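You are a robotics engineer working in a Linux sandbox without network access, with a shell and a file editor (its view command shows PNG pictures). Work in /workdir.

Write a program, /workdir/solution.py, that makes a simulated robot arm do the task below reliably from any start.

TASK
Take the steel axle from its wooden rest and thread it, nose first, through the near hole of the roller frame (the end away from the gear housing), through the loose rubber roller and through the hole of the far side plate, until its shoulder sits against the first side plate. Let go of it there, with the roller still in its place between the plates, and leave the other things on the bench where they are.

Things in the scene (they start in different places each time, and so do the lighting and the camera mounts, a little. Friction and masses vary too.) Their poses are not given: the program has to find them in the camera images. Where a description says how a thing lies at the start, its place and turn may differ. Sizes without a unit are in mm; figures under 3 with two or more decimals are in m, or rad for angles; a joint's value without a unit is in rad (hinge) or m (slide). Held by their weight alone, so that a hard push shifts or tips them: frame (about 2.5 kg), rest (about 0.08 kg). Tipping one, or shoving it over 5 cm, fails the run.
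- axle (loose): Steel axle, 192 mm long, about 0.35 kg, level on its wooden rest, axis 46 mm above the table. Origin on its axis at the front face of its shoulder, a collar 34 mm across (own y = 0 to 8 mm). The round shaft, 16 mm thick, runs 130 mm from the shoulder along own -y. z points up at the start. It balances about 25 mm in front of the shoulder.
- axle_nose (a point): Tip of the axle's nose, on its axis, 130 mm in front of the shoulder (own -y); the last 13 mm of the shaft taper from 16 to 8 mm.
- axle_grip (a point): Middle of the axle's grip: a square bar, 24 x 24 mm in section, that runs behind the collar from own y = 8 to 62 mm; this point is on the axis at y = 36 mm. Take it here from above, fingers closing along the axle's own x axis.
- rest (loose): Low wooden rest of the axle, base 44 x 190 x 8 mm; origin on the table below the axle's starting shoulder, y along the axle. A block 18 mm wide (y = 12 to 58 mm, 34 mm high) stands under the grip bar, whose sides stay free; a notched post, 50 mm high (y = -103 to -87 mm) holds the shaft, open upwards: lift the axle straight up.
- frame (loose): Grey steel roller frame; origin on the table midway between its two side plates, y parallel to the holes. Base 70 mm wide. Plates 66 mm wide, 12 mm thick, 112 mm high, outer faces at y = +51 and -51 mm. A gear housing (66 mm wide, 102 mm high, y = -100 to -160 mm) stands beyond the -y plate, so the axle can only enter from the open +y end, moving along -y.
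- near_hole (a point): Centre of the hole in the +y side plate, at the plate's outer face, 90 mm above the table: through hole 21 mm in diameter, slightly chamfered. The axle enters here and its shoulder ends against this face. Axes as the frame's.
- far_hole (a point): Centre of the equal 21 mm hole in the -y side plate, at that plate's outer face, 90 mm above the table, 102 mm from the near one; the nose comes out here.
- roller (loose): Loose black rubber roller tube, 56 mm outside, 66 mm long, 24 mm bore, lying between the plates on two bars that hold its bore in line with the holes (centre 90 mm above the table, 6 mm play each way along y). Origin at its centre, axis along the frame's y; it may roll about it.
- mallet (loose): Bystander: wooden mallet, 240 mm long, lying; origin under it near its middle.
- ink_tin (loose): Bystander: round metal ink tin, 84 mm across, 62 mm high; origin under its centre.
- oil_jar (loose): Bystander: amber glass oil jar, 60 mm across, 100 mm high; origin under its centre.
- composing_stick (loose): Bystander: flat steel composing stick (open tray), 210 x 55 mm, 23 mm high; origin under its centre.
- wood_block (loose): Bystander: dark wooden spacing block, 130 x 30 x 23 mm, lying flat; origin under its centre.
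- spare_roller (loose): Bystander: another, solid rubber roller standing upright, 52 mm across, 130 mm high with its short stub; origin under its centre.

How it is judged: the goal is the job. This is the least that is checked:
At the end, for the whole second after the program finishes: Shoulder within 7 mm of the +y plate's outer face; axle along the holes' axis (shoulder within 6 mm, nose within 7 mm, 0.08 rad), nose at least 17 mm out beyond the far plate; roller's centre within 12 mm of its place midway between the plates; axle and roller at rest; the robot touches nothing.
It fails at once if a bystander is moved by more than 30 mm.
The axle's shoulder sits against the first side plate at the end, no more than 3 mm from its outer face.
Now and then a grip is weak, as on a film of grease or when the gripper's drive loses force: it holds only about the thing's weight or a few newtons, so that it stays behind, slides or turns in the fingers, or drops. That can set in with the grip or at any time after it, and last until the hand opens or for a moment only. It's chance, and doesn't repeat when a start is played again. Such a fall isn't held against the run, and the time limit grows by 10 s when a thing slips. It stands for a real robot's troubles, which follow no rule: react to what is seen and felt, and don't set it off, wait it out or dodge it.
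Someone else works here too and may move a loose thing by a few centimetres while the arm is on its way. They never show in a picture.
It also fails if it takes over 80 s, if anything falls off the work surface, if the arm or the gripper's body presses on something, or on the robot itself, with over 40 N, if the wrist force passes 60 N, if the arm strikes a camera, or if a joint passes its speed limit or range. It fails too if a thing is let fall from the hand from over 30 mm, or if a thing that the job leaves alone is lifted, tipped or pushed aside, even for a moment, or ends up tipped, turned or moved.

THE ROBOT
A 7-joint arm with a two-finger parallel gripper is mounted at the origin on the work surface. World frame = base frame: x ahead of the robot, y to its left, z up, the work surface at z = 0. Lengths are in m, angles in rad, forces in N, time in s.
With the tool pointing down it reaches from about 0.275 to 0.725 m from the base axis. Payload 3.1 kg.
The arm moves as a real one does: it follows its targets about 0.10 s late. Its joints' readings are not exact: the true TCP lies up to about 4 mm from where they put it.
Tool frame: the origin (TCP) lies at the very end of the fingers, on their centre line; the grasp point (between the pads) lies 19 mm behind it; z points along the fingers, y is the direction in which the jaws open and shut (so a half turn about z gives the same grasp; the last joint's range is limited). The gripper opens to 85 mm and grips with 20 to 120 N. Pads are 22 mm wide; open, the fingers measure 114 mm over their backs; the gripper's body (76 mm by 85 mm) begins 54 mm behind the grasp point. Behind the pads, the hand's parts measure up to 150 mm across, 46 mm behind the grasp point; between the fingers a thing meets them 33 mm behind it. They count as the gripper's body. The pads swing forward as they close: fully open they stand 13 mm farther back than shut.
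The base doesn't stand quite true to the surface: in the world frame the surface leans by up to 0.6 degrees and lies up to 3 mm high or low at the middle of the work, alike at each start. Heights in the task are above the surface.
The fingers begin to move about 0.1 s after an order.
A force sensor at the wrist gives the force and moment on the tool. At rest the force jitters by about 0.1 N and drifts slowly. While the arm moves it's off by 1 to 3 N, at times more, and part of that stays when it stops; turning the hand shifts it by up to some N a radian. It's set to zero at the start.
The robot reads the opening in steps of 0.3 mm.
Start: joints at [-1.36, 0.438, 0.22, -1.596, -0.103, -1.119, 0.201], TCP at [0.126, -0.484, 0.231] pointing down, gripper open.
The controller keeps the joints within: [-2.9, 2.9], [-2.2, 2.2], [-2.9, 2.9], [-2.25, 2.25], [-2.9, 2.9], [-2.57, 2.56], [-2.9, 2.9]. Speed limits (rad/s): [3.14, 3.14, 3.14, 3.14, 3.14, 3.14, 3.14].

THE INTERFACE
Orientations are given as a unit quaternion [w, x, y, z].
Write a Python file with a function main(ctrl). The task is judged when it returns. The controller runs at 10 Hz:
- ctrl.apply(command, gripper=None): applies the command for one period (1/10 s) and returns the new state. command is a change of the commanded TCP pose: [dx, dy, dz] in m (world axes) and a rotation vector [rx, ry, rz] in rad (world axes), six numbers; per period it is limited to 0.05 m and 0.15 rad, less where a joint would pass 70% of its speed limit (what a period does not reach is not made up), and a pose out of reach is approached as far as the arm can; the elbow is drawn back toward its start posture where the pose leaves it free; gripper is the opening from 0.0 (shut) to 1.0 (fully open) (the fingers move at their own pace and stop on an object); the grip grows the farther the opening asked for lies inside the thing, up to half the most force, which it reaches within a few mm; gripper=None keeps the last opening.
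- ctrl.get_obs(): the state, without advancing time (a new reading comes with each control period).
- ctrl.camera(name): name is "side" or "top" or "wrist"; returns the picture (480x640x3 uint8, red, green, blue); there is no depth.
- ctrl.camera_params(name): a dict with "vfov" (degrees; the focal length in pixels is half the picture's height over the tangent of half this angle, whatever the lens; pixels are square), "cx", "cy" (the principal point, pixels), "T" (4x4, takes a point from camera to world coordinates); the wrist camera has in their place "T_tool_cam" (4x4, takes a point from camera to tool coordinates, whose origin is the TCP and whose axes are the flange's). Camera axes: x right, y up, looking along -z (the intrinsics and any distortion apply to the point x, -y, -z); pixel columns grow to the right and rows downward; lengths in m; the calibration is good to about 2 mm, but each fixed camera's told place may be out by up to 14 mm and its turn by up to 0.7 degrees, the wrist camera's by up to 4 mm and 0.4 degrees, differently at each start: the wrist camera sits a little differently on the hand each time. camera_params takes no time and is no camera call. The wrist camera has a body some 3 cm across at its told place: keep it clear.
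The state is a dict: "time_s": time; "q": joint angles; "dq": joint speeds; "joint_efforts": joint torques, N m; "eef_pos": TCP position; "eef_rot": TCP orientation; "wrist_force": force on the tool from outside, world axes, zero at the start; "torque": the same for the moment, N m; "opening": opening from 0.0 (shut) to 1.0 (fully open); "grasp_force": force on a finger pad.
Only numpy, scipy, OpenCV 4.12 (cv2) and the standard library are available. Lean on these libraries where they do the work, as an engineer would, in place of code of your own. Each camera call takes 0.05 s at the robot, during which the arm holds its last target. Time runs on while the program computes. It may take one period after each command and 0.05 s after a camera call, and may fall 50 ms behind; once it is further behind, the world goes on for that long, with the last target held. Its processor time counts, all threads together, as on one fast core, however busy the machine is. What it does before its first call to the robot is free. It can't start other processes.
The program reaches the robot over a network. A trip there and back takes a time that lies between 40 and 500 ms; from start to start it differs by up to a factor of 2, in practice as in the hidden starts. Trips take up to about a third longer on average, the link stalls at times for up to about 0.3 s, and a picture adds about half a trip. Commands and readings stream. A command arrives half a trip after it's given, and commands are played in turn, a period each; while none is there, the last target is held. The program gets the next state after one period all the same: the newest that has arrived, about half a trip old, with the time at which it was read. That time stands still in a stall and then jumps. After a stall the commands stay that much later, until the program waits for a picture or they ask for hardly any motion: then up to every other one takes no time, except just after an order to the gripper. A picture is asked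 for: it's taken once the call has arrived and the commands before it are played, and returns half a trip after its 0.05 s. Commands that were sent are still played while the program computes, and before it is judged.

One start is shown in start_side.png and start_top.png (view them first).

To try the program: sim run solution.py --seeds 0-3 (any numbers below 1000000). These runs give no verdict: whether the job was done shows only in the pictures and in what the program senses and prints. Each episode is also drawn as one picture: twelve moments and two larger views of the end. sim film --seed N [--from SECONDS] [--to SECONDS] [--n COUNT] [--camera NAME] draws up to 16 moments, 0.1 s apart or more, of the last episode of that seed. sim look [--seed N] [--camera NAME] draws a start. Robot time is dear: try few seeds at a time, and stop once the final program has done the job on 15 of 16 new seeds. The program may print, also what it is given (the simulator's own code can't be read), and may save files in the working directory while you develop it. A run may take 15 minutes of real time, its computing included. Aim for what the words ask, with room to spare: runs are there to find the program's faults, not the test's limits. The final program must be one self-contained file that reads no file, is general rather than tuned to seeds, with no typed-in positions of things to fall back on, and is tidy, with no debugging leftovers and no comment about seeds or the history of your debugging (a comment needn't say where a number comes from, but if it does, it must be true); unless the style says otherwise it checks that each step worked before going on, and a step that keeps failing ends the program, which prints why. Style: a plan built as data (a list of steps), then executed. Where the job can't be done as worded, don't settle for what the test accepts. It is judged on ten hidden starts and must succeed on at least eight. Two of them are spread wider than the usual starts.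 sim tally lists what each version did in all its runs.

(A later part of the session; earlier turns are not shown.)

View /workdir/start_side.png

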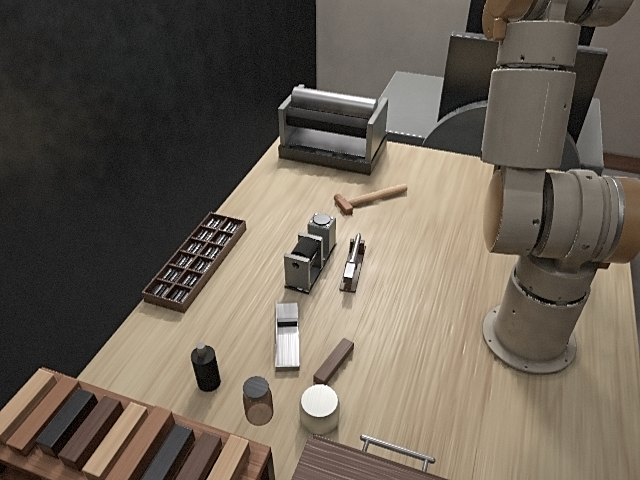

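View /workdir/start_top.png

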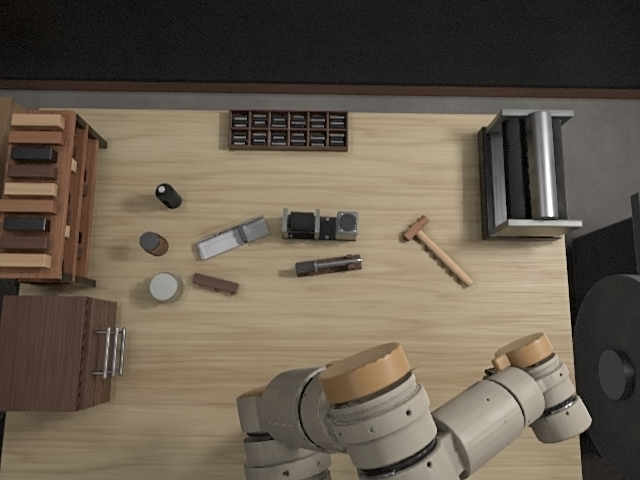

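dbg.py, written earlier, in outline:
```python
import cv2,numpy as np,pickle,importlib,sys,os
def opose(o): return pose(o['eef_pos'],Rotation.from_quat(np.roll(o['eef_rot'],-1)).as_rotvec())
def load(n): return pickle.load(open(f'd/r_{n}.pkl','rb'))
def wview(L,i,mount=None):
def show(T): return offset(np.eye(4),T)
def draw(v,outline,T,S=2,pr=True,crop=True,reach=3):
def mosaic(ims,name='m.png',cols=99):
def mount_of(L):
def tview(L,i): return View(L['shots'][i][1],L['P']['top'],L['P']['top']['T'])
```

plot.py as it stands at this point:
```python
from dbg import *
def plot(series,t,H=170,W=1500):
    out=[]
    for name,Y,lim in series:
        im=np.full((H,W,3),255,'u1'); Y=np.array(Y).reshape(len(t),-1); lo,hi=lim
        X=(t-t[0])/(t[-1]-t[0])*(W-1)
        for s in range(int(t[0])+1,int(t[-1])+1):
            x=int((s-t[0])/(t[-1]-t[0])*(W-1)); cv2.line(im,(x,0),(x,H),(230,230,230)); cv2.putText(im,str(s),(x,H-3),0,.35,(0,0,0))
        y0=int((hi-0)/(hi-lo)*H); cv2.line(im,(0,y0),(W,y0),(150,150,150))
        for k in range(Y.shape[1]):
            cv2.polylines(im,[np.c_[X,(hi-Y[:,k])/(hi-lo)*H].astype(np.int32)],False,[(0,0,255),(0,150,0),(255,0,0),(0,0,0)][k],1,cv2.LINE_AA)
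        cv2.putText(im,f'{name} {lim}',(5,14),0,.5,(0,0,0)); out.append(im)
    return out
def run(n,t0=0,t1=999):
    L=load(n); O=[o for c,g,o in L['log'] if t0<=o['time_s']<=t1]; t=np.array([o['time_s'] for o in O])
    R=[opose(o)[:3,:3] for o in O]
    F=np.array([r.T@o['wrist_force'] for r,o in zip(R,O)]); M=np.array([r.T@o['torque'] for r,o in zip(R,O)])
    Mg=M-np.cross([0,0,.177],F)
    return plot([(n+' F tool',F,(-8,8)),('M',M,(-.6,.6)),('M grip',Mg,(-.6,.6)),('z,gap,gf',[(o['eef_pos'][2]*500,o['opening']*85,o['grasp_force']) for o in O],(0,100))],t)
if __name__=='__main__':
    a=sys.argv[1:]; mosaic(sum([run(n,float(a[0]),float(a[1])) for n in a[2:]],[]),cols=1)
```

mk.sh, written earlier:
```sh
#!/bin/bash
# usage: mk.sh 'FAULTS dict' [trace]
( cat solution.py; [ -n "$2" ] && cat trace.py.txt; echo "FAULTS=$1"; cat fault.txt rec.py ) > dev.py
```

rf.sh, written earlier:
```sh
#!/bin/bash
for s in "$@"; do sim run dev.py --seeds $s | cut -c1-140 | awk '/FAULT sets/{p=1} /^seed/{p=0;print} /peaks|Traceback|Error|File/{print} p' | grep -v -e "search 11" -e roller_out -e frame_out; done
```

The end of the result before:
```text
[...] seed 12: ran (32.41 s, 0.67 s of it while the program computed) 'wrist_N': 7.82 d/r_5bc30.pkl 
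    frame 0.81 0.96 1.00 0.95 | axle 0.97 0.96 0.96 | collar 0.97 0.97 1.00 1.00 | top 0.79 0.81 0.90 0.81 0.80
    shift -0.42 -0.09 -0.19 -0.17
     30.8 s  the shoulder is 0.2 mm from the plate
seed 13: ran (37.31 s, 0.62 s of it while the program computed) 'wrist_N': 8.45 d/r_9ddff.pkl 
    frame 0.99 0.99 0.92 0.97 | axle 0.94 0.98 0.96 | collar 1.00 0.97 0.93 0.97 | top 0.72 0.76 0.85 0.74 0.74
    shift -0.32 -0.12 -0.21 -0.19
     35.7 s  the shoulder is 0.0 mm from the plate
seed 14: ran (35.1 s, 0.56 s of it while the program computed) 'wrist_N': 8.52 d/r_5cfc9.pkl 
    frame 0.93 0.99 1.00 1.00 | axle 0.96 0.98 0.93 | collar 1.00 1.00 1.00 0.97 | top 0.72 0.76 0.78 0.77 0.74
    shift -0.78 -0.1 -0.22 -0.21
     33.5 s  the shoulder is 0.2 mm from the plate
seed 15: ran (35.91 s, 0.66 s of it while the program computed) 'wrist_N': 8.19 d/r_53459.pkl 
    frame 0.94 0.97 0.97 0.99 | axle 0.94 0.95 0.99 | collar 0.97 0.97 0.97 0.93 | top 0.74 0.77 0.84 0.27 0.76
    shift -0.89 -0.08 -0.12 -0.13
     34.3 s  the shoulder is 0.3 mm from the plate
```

```bash
cd /workdir; grep drawn log1.txt; python3 - <<'E'
from dbg import *
ims=[]
for n in '582c7 875da f4921 09bee 5bc30 9ddff 5cfc9 53459'.split():
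    L=load(n); tops=[s for s in L['shots'] if s[0]=='top']; t0=tops[-1][2]['time_s']
    F=np.array([o['wrist_force'] for c,g,o in L['log'] if t0+.5<o['time_s']<t0+8.2]); F=F-F[0]
    print(n,'max dF while threading',np.abs(F).max(0))
    a,b=[cv2.cvtColor(t[1],cv2.COLOR_RGB2GRAY)[130:350,110:500] for t in (tops[0],tops[-1])]
    ims.append(np.dstack([a,b,b]))
mosaic(ims,cols=4)
E
```

View /workdir/m.png

```text
seed 8 drawn, picture: /workdir/pics/film_34_8.png
seed 9 drawn, picture: /workdir/pics/film_34_9.png
seed 10 drawn, picture: /workdir/pics/film_34_10.png
seed 11 drawn, picture: /workdir/pics/film_34_11.png
seed 12 drawn, picture: /workdir/pics/film_34_12.png
seed 13 drawn, picture: /workdir/pics/film_34_13.png
seed 14 drawn, picture: /workdir/pics/film_34_14.png
seed 15 drawn, picture: /workdir/pics/film_34_15.png
582c7 max dF while threading [0.84 1.16 0.55]
875da max dF while threading [0.48 0.62 0.67]
f4921 max dF while threading [0.68 0.92 0.97]
09bee max dF while threading [1.09 0.89 0.58]
5bc30 max dF while threading [0.61 0.85 0.54]
9ddff max dF while threading [0.76 0.81 0.63]
5cfc9 max dF while threading [1.73 0.91 4.32]
53459 max dF while threading [0.56 0.57 0.61]
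```

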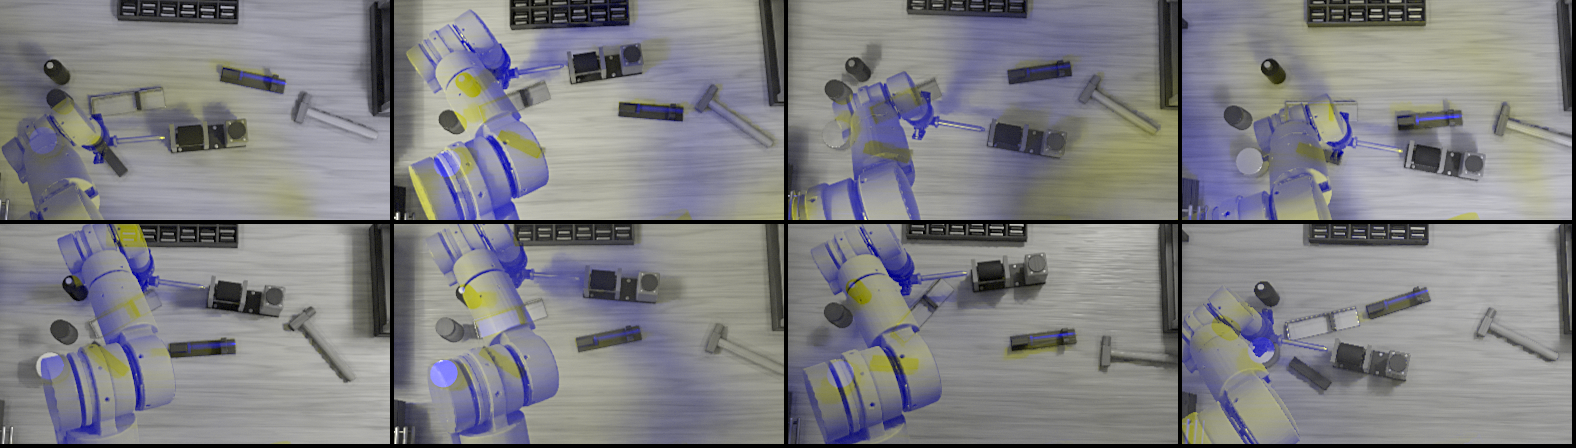

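```bash
cd /workdir; python3 plot.py 19 32 5cfc9; awk '/^seed 14: /,/^seed 15: /' log1.txt | grep -e frame_out -e collar| cut -c1-140; python3 - <<'E'
s=open('/workdir/fault.txt').read()
s=s.replace("            else: s.count","""            elif s.fault[2]=='both': s.frame=s.frame@shift(*s.fault[3]); s.frame_from_top=s.frame_from_top@shift(*s.fault[3]); s.axle=s.axle@shift(*s.fault[4])@pose(rotvec=(0,0,.2))
            elif s.fault[2]=='short': s.push=lambda st,l: (_Job.push(s,[(116,20)],l) if len(st)==2 else s.__delattr__('push'))
            else: s.count""").replace("            s.fired=1\n","            s.fired=1; print('FAULT sets')\n")
open('/workdir/fault.txt','w').write(s)
E
./mk.sh "{'582c7':('carry',0,'drop'),'875da':('grasp',16,'drop'),'f4921':('survey',0,'both',(30,-30,0),(-25,35,0)),'09bee':('lift',0,'top',(-25,20,0)),'5bc30':('realign',0,'short'),'61a09':('carry',0,'drop')}" 1; ./rf.sh 1 8-12
```

View /workdir/m.png

```text
            best frame_outline 0.93 [705.29 -39.74  86.37   0.     0.     8.47] d [ 2.69  7.69 -3.63  0.    0.   -0.03]
            fit frame_outline 0.99 [704.28 -39.91  86.36   0.     0.     8.42] d [-1.02 -0.02 -0.01  0.    0.   -0.06]
            best collar_outline 1.00 [ 514.77 -127.6    39.86    0.     -0.03    8.26] d [-0.   -0.78 -0.    0.    0.   -0.  ]
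            best collar_outline 1.00 [ 514.91 -127.91   52.02   -0.01   -0.04    8.26] d [-0.  -0.1  0.   0.  -0.  -0. ]
            best collar_outline 1.00 [670.83 189.72  85.05   0.06   0.     8.4 ] d [ 0.   -0.22  0.   -0.   -0.    0.  ]
            best collar_outline 0.97 [685.25  91.14  86.83   0.04  -0.06   8.38] d [ 0.   -0.21  0.   -0.   -0.    0.  ]
            fit frame_outline 1.00 [703.89 -39.59  86.62   0.     0.     8.4 ] d [-0.34  0.38  0.26 -0.   -0.   -0.02]
            fit frame_outline 1.00 [704.27 -40.06  85.76   0.     0.     8.33] d [ 0.38 -0.53  0.05 -0.    0.   -0.07]
seed 1: ran (49.07 s, 1.32 s of it while the program computed)
  peaks (forces smoothed over 0.04 s; joint_speed as a share of its limit): {'wrist_N': 8.68, 'joint_speed': 0.32}
    FAULT sets
     18.0 s  confirm frame: done
     18.0 s  FAULT sets in
     18.6 s  enter: the axle has left the fingers
            search 9 0.47 [562.04 191.79  45.3    0.     0.     7.69]
            best axle_outline 0.74 [559.66 184.61  47.22  -0.23  11.21   9.64] d [-3.32  3.21  4.92  0.52 11.19  1.97]
            search 9 0.52 [562.04 204.29  19.06   0.     0.     7.69]
            best axle_outline 0.73 [560.5  191.56  30.88   4.55   6.89  10.12] d [-3.23 -1.24 15.73  0.6   6.65  2.19]
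            best axle_outline 0.86 [559.53 190.64  36.13   6.4   11.35  10.32] d [ 3.02 10.21  0.03 22.49 -0.58  1.27]
            fit axle_outline 0.83 [560.01 190.88  35.5    6.42   7.17   9.52] d [ 0.63  0.07 -0.54 -0.29 -4.2  -0.58]
            fit axle_outline 0.94 [559.64 189.35  35.57   6.36   7.94   9.63] d [-0.63 -1.43  0.18  0.    0.77  0.06]
     26.9 s  measure axle: done
     27.2 s  watch frame: done
            best collar_outline 0.87 [559.89 188.47  35.45   6.36   7.93   9.63] d [-0.   -0.91 -0.    0.   -0.   -0.  ]
     30.2 s  grasp: done
            best collar_outline 0.87 [558.7  189.33  46.72   6.34   8.04   9.78] d [-0.   -0.09 -0.    0.   -0.   -0.  ]
     31.9 s  lift: done
            best collar_outline 0.93 [536.94 199.54  86.08  -0.03   0.02  10.69] d [-0.   -0.08 -0.    0.    0.   -0.  ]
     34.8 s  carry: done
     35.1 s  confirm frame: done
     36.6 s  enter: the nose meets the plate
            best collar_outline 0.93 [537.2  199.19  86.33   0.01  -0.    10.63] d [-0.   -0.08 -0.    0.    0.   -0.  ]
     42.4 s  measure frame: done
            best collar_outline 0.97 [537.18 196.66  85.63  -0.08   0.    10.47] d [-0.   -0.05 -0.    0.   -0.   -0.  ]
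     45.9 s  carry: done
     46.2 s  confirm frame: done
     47.6 s  enter: the nose meets the plate
     47.6 s  giving up, because 'enter' keeps failing
seed 1 drawn, picture: /workdir/pics/film_35_1.png
seed 8: ran (69.79 s, 1.72 s of it while the program computed)
  peaks (forces smoothed over 0.04 s; joint_speed as a share of its limit): {'wrist_N': 40.06, 'joint_speed': 0.36}
    FAULT sets
     35.7 s  confirm frame: done
     35.7 s  FAULT sets in
     36.4 s  enter: the axle has left the fingers
            search 9 0.70 [503.69 205.31  45.33   0.     0.    -5.26]
            best axle_outline 0.84 [503.74 210.19  27.38   1.88  31.15  -3.43] d [ -0.39  14.86 -14.95   0.45  31.2    1.7 ]
            search 9 0.78 [508.69 217.81  19.09   0.     0.    -5.26]
            best axle_outline 0.88 [506.42 216.22  13.69   6.3   35.93  -2.21] d [-2.12  8.02 -2.26  0.39 36.25  1.48]
            best axle_outline 0.87 [506.46 216.09  13.76   4.79  28.36  -2.49] d [-0.    1.51  8.86 14.71 -7.51 -1.35]
            fit axle_outline 0.87 [506.54 216.11  13.65   4.78  28.08  -2.87] d [ 0.12  0.02 -0.06  0.09 -0.3  -0.36]
            fit axle_outline 0.97 [505.95 215.31  14.52   5.28  27.65  -2.93] d [-0.91 -0.78  0.56  0.   -0.41  0.08]
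     44.5 s  measure axle: done
     44.9 s  watch frame: done
            best collar_outline 0.87 [505.49 214.08  14.53   4.95  16.99  -3.45] d [-0.   -1.25 -0.    0.    0.   -0.  ]
     49.8 s  grasp: done
            best collar_outline 0.87 [505.78 213.97  27.06   5.    17.05  -3.38] d [-0.   -0.13 -0.    0.    0.   -0.  ]
     51.8 s  lift: done
            best collar_outline 0.73 [441.04 218.    85.78  -0.07   0.1    6.81] d [-0.   -0.08 -0.    0.    0.   -0.  ]
     55.0 s  carry: done
     55.4 s  confirm frame: done
     60.3 s  enter: done
            best collar_outline 0.80 [453.59 119.8   86.28   0.03   0.03   6.69] d [-0.   -0.08 -0.    0.    0.   -0.  ]
     61.0 s  realign: done
     65.0 s  seat: done
     65.8 s  release: done
            best axle_outline 0.98 [458.57  74.14  83.42  -0.2    3.4    6.5 ] d [-0.11  0.71  0.07 -0.04 33.41 -0.13]
     68.2 s  the shoulder is 0.7 mm from the plate
     68.2 s  inspect: done
seed 9: ran (59.33 s, 0.95 s of it while the program computed)
  peaks (forces smoothed over 0.04 s; joint_speed as a share of its limit): {'wrist_N': 8.2, 'joint_speed': 0.31}
    FAULT sets
            best collar_outline 0.93 [ 560.65 -125.39   52.24    0.04    0.05   -6.42] d [ 0.   -0.11  0.   -0.   -0.    0.  ]
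     16.2 s  lift: done
     16.5 s  FAULT sets in
     17.3 s  carry: the axle has left the fingers
            search 9 0.85 [ 557.18 -107.54   45.72    0.      0.     -4.47]
            best axle_outline 0.94 [ 557.98 -112.22   46.76   -0.29   -7.47   -5.44] d [ 1.17  5.39  4.04 -0.   -7.47 -0.97]
            search 9 0.84 [ 557.18 -102.54   19.48    0.      0.     -4.47]
            best axle_outline 0.74 [ 557.14 -108.41   35.96    4.44   -1.08   -4.22] d [ 0.42  5.65 19.88  0.08 -0.9   0.29]
            fit axle_outline 0.94 [ 556.75 -112.79   48.9    -0.18   -5.35   -5.63] d [-0.88 -0.67  2.27  0.    2.12 -0.19]
     23.5 s  measure axle: done
     23.8 s  watch frame: done
            best collar_outline 1.00 [ 557.09 -113.09   48.9     0.09   -0.02   -5.6 ] d [-0.   -0.27 -0.    0.    0.   -0.  ]
     26.8 s  grasp: done
            best collar_outline 0.97 [ 555.64 -113.22   60.17    0.08    0.12   -5.58] d [-0.   -0.34 -0.    0.    0.   -0.  ]
     28.4 s  lift: done
            best collar_outline 1.00 [656.44 214.97  84.88  -0.04   0.15   6.68] d [-0.   -0.36 -0.    0.    0.   -0.  ]
     33.1 s  carry: done
     33.4 s  confirm frame: done
     34.8 s  enter: the nose meets the plate
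            best collar_outline 1.00 [657.48 215.    87.31   0.02  -0.05   6.66] d [-0.   -0.39 -0.    0.    0.   -0.  ]
     40.7 s  measure frame: done
            best collar_outline 1.00 [692.14  64.77 159.89   0.01   0.04   6.68] d [-0.   -0.36 -0.    0.   -0.   -0.  ]
            best collar_outline 1.00 [657.95 211.55  86.48  -0.13  -0.01   6.57] d [-0.   -0.39 -0.    0.   -0.   -0.  ]
     45.1 s  carry: done
     45.4 s  confirm frame: done
     46.8 s  enter: the nose meets the plate
            best collar_outline 1.00 [658.21 212.18  86.74   0.02  -0.03   6.55] d [-0.   -0.38 -0.    0.    0.   -0.  ]
     52.6 s  measure frame: done
            best collar_outline 1.00 [658.74 209.38  86.19  -0.12   0.02   6.44] d [-0.   -0.39 -0.    0.   -0.   -0.  ]
     56.1 s  carry: done
     56.4 s  confirm frame: done
     57.8 s  enter: the nose meets the plate
     57.8 s  giving up, because 'enter' keeps failing
seed 10: ran (66.5 s, 1.11 s of it while the program computed)
  peaks (forces smoothed over 0.04 s; joint_speed as a share of its limit): {'wrist_N': 9.62, 'joint_speed': 0.4}
    FAULT sets
      6.0 s  measure frame: done
            search 9 0.88 [ 641.3  -113.37   44.85    0.      0.      9.46]
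            best axle_outline 0.98 [ 640.9  -117.24   40.38   -0.     -0.     10.24] d [-1.03  6.25 -1.48 -0.    0.    0.78]
            fit axle_outline 0.98 [ 640.03 -118.15   40.51   -0.     -0.     10.19] d [-1.02 -0.73  0.13 -0.   -0.   -0.05]
     10.4 s  measure axle: done
     10.7 s  watch frame: done
            best collar_outline 1.00 [ 639.96 -118.24   40.51   -0.      0.03   10.24] d [ 0.   -0.08  0.   -0.   -0.    0.  ]
     13.8 s  grasp: done
            best collar_outline 0.93 [ 640.34 -118.77   52.3     0.02    0.02   10.27] d [-0.   -1.16 -0.    0.   -0.   -0.  ]
     15.0 s  lift: the collar has moved -1.2 mm
            search 9 0.87 [ 642.53 -115.65   44.85    0.      0.     10.19]
            best axle_outline 1.00 [ 641.51 -117.     39.96   -0.25    2.77   10.48] d [-1.24  8.85 -1.89 -0.    2.77  0.3 ]
            search 9 0.85 [ 640.03 -105.65   18.61    0.      0.     10.19]
            best axle_outline 0.85 [ 641.16 -109.58   24.23    4.42    0.01   11.17] d [ 0.42  6.6   8.91  0.   -0.34  1.  ]
            fit axle_outline 0.93 [ 641.71 -117.04   40.48    0.05   -0.55   10.29] d [ 0.16 -0.07  0.53 -0.   -3.32 -0.19]
     23.0 s  measure axle: done
     23.3 s  watch frame: done
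            best collar_outline 0.97 [ 641.19 -117.02   40.48   -0.01    0.09   10.3 ] d [ 0.   0.1  0.  -0.   0.   0. ]
     26.4 s  grasp: done
            best collar_outline 0.97 [ 641.5  -116.43   52.26    0.01    0.07   10.35] d [ 0.   -0.07  0.    0.    0.    0.  ]
     28.1 s  lift: done
            best collar_outline 0.90 [487.23 131.79  84.05  -0.03   0.2   -7.59] d [ 0.   -0.28  0.    0.    0.    0.  ]
     33.2 s  carry: done
     33.5 s  confirm frame: the frame has been moved
     36.6 s  measure frame: the frame's outline is not found
            search 5 0.81 [546. 204.  20.   0.   0.  25.]
     41.8 s  survey: done
     48.3 s  measure frame: done
            best collar_outline 0.87 [487.26 130.21  85.46  -0.1    0.01  -7.76] d [ 0.   -0.28  0.    0.    0.    0.  ]
     51.9 s  carry: done
     52.3 s  confirm frame: done
     57.2 s  enter: done
            best collar_outline 0.90 [474.1   32.26  85.54   0.    -0.    -7.86] d [ 0.   -0.21  0.    0.    0.    0.  ]
     57.9 s  realign: done
     61.8 s  seat: done
     62.6 s  release: done
            best axle_outline 0.88 [467.94 -12.89  82.94  -0.08  -1.15  -7.39] d [-0.36  0.2   0.2   0.1  28.85  0.36]
     65.0 s  the shoulder is 0.2 mm from the plate
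     65.0 s  inspect: done
seed 11: ran (42.9 s, 0.77 s of it while the program computed)
  peaks (forces smoothed over 0.04 s; joint_speed as a share of its limit): {'wrist_N': 6.86, 'joint_speed': 0.43}
    FAULT sets
            best collar_outline 0.93 [437.93 117.17  85.77   0.04  -0.03 -10.43] d [ 0.   -0.09  0.   -0.    0.    0.  ]
     19.0 s  carry: done
     19.4 s  confirm frame: the frame has been moved
     24.4 s  measure frame: done
            best collar_outline 0.90 [458.1   91.3   85.53  -0.07  -0.03 -10.45] d [ 0.   -0.08  0.   -0.    0.    0.  ]
     28.0 s  carry: done
     28.4 s  confirm frame: done
     33.3 s  enter: done
            best collar_outline 0.87 [439.7   -6.19  85.66   0.01  -0.02 -10.56] d [ 0.   -0.08  0.   -0.   -0.    0.  ]
     34.1 s  realign: done
     38.0 s  seat: done
     38.8 s  release: done
            best axle_outline 0.96 [430.26 -51.92  82.84  -0.25  -2.77  -9.97] d [-0.74  0.46  0.38  0.11 27.22  0.4 ]
     41.2 s  the shoulder is 0.5 mm from the plate
     41.2 s  inspect: done
seed 12: ran (44.99 s, 1.23 s of it while the program computed)
  peaks (forces smoothed over 0.04 s; joint_speed as a share of its limit): {'wrist_N': 7.61, 'joint_speed': 0.34}
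    FAULT sets
     25.3 s  seat: done
     26.0 s  release: done
            best axle_outline 0.88 [675.29 -12.82  83.82  -0.14  -2.4   -6.78] d [-0.48 13.13  0.26  0.1  27.6   0.36]
     28.3 s  inspect: the shoulder stands 13.1 mm from the plate
            best axle_outline 0.98 [675.27 -12.96  83.02  -0.23  -3.71  -7.11] d [-0.55 12.99 -0.82 -0.   -3.71  0.04]
            fit axle_outline 0.98 [675.27 -12.95  83.    -0.23  -3.7   -7.11] d [-0.    0.01 -0.02 -0.    0.01  0.  ]
            fit axle_outline 1.00 [674.93 -13.01  83.07  -0.14  -2.75  -6.83] d [-0.38 -0.1  -0.75 -0.    0.95 -0.32]
     34.6 s  measure axle: done
            best collar_outline 0.90 [675.04 -12.42  83.07   0.02  -0.02  -6.82] d [-0.   0.6 -0.   0.   0.  -0. ]
     37.6 s  grasp: done
     38.2 s  enter: done
            best collar_outline 0.90 [675.79 -12.21  85.46   0.08   0.04  -7.11] d [-0.   -0.22 -0.    0.    0.   -0.  ]
     38.8 s  realign: done
     40.6 s  seat: done
     41.3 s  release: done
            best axle_outline 0.97 [674.36 -25.51  83.7   -0.31  -4.28  -6.97] d [ 0.13  0.38 -0.06 -0.   25.71  0.17]
     43.4 s  the shoulder is 0.4 mm from the plate
     43.4 s  inspect: done
seed 8 drawn, picture: /workdir/pics/film_40_8.png
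seed 9 drawn, picture: /workdir/pics/film_40_9.png
seed 10 drawn, picture: /workdir/pics/film_40_10.png
seed 11 drawn, picture: /workdir/pics/film_40_11.png
seed 12 drawn, picture: /workdir/pics/film_40_12.png
```

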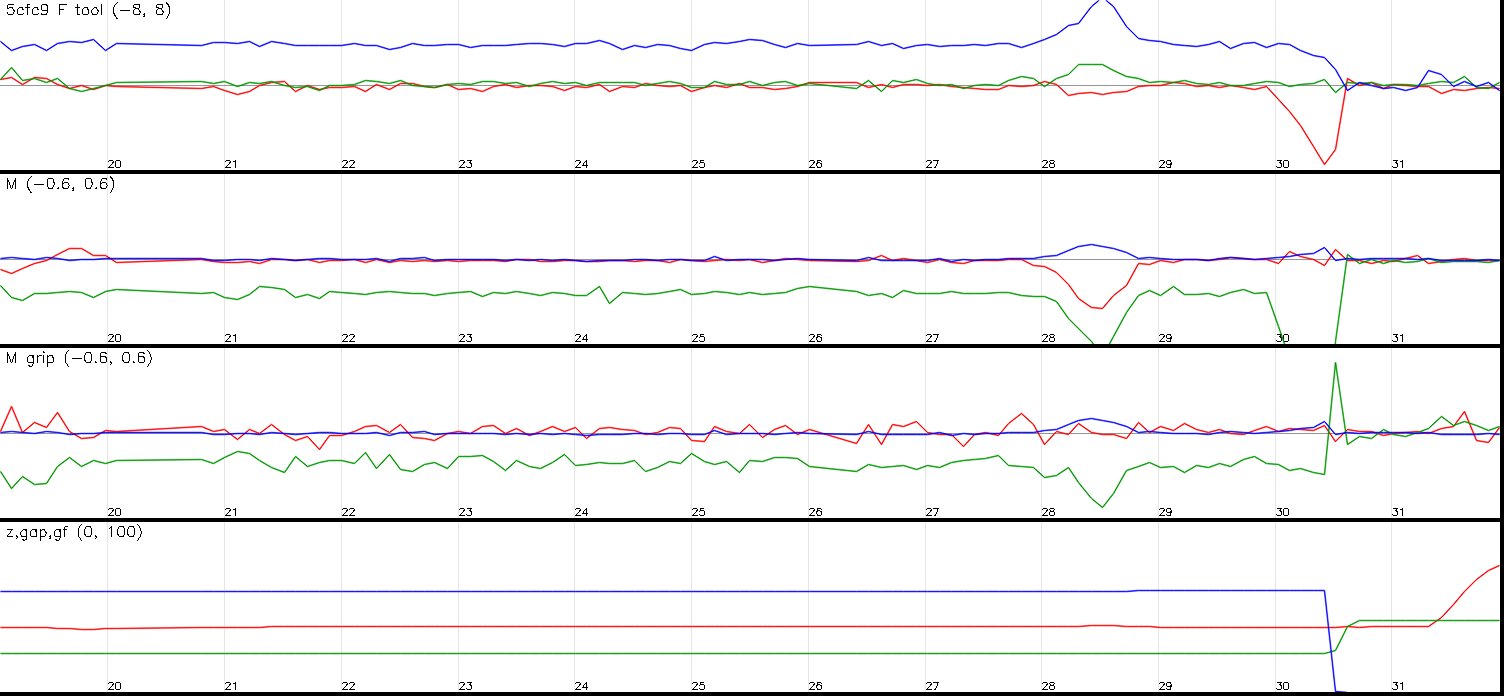

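```bash
cd /workdir; python3 - <<'E'
from plot import *
mosaic(run('582c7',12,36)+run('582c7',44,54)[::3]+run('f4921',11,19),'m2.png',cols=1)
L=load('582c7'); shots(L)
ims=[L['shots'][i][1][...,::-1] for i in (9,10,11,-9,-7)]
L=load('875da'); shots(L); ims+=[L['shots'][i][1][...,::-1] for i in (9,10)]
L=load('61a09'); shots(L); ims+=[L['shots'][i][1][...,::-1] for i in (11,13)]
mosaic(ims,cols=3)
E
```

View /workdir/m2.png

View /workdir/m.png

```text
[(0, 'wrist', 0.3), (1, 'top', 0.8), (2, 'wrist', 5.6), (3, 'wrist', 7.5), (4, 'wrist', 10.7), (5, 'wrist', 12.7), (6, 'top', 13.1), (7, 'wrist', 16.2), (8, 'wrist', 17.4), (9, 'wrist', 22.4), (10, 'wrist', 25.3), (11, 'top', 25.7), (12, 'wrist', 28.8), (13, 'wrist', 30.1), (14, 'wrist', 35.3), (15, 'top', 35.7), (16, 'wrist', 39.5), (17, 'wrist', 41.4), (18, 'wrist', 44.5), (19, 'top', 44.9), (20, 'wrist', 49.8), (21, 'wrist', 51.0), (22, 'wrist', 55.0), (23, 'top', 55.4), (24, 'wrist', 61.0), (25, 'wrist', 68.2)]
[(0, 'wrist', 0.2), (1, 'top', 0.7), (2, 'wrist', 4.9), (3, 'wrist', 7.0), (4, 'wrist', 9.2), (5, 'wrist', 11.1), (6, 'top', 11.4), (7, 'wrist', 14.6), (8, 'wrist', 15.7), (9, 'wrist', 20.8), (10, 'wrist', 23.5), (11, 'top', 23.8), (12, 'wrist', 26.8), (13, 'wrist', 27.9), (14, 'wrist', 33.1), (15, 'top', 33.4), (16, 'wrist', 36.1), (17, 'wrist', 39.3), (18, 'wrist', 40.7), (19, 'wrist', 42.1), (20, 'wrist', 45.1), (21, 'top', 45.4), (22, 'wrist', 48.1), (23, 'wrist', 51.3), (24, 'wrist', 52.6), (25, 'wrist', 56.1), (26, 'top', 56.4)]
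[(0, 'wrist', 0.2), (1, 'top', 0.6), (2, 'wrist', 4.9), (3, 'wrist', 6.7), (4, 'wrist', 8.4), (5, 'wrist', 10.3), (6, 'top', 10.6), (7, 'wrist', 13.5), (8, 'wrist', 14.6), (9, 'wrist', 17.7), (10, 'top', 18.0), (11, 'wrist', 22.2), (12, 'wrist', 24.0), (13, 'wrist', 26.9), (14, 'top', 27.2), (15, 'wrist', 30.2), (16, 'wrist', 31.3), (17, 'wrist', 34.8), (18, 'top', 35.1), (19, 'wrist', 37.8), (20, 'wrist', 41.1), (21, 'wrist', 42.4), (22, 'wrist', 45.9), (23, 'top', 46.2)]
```

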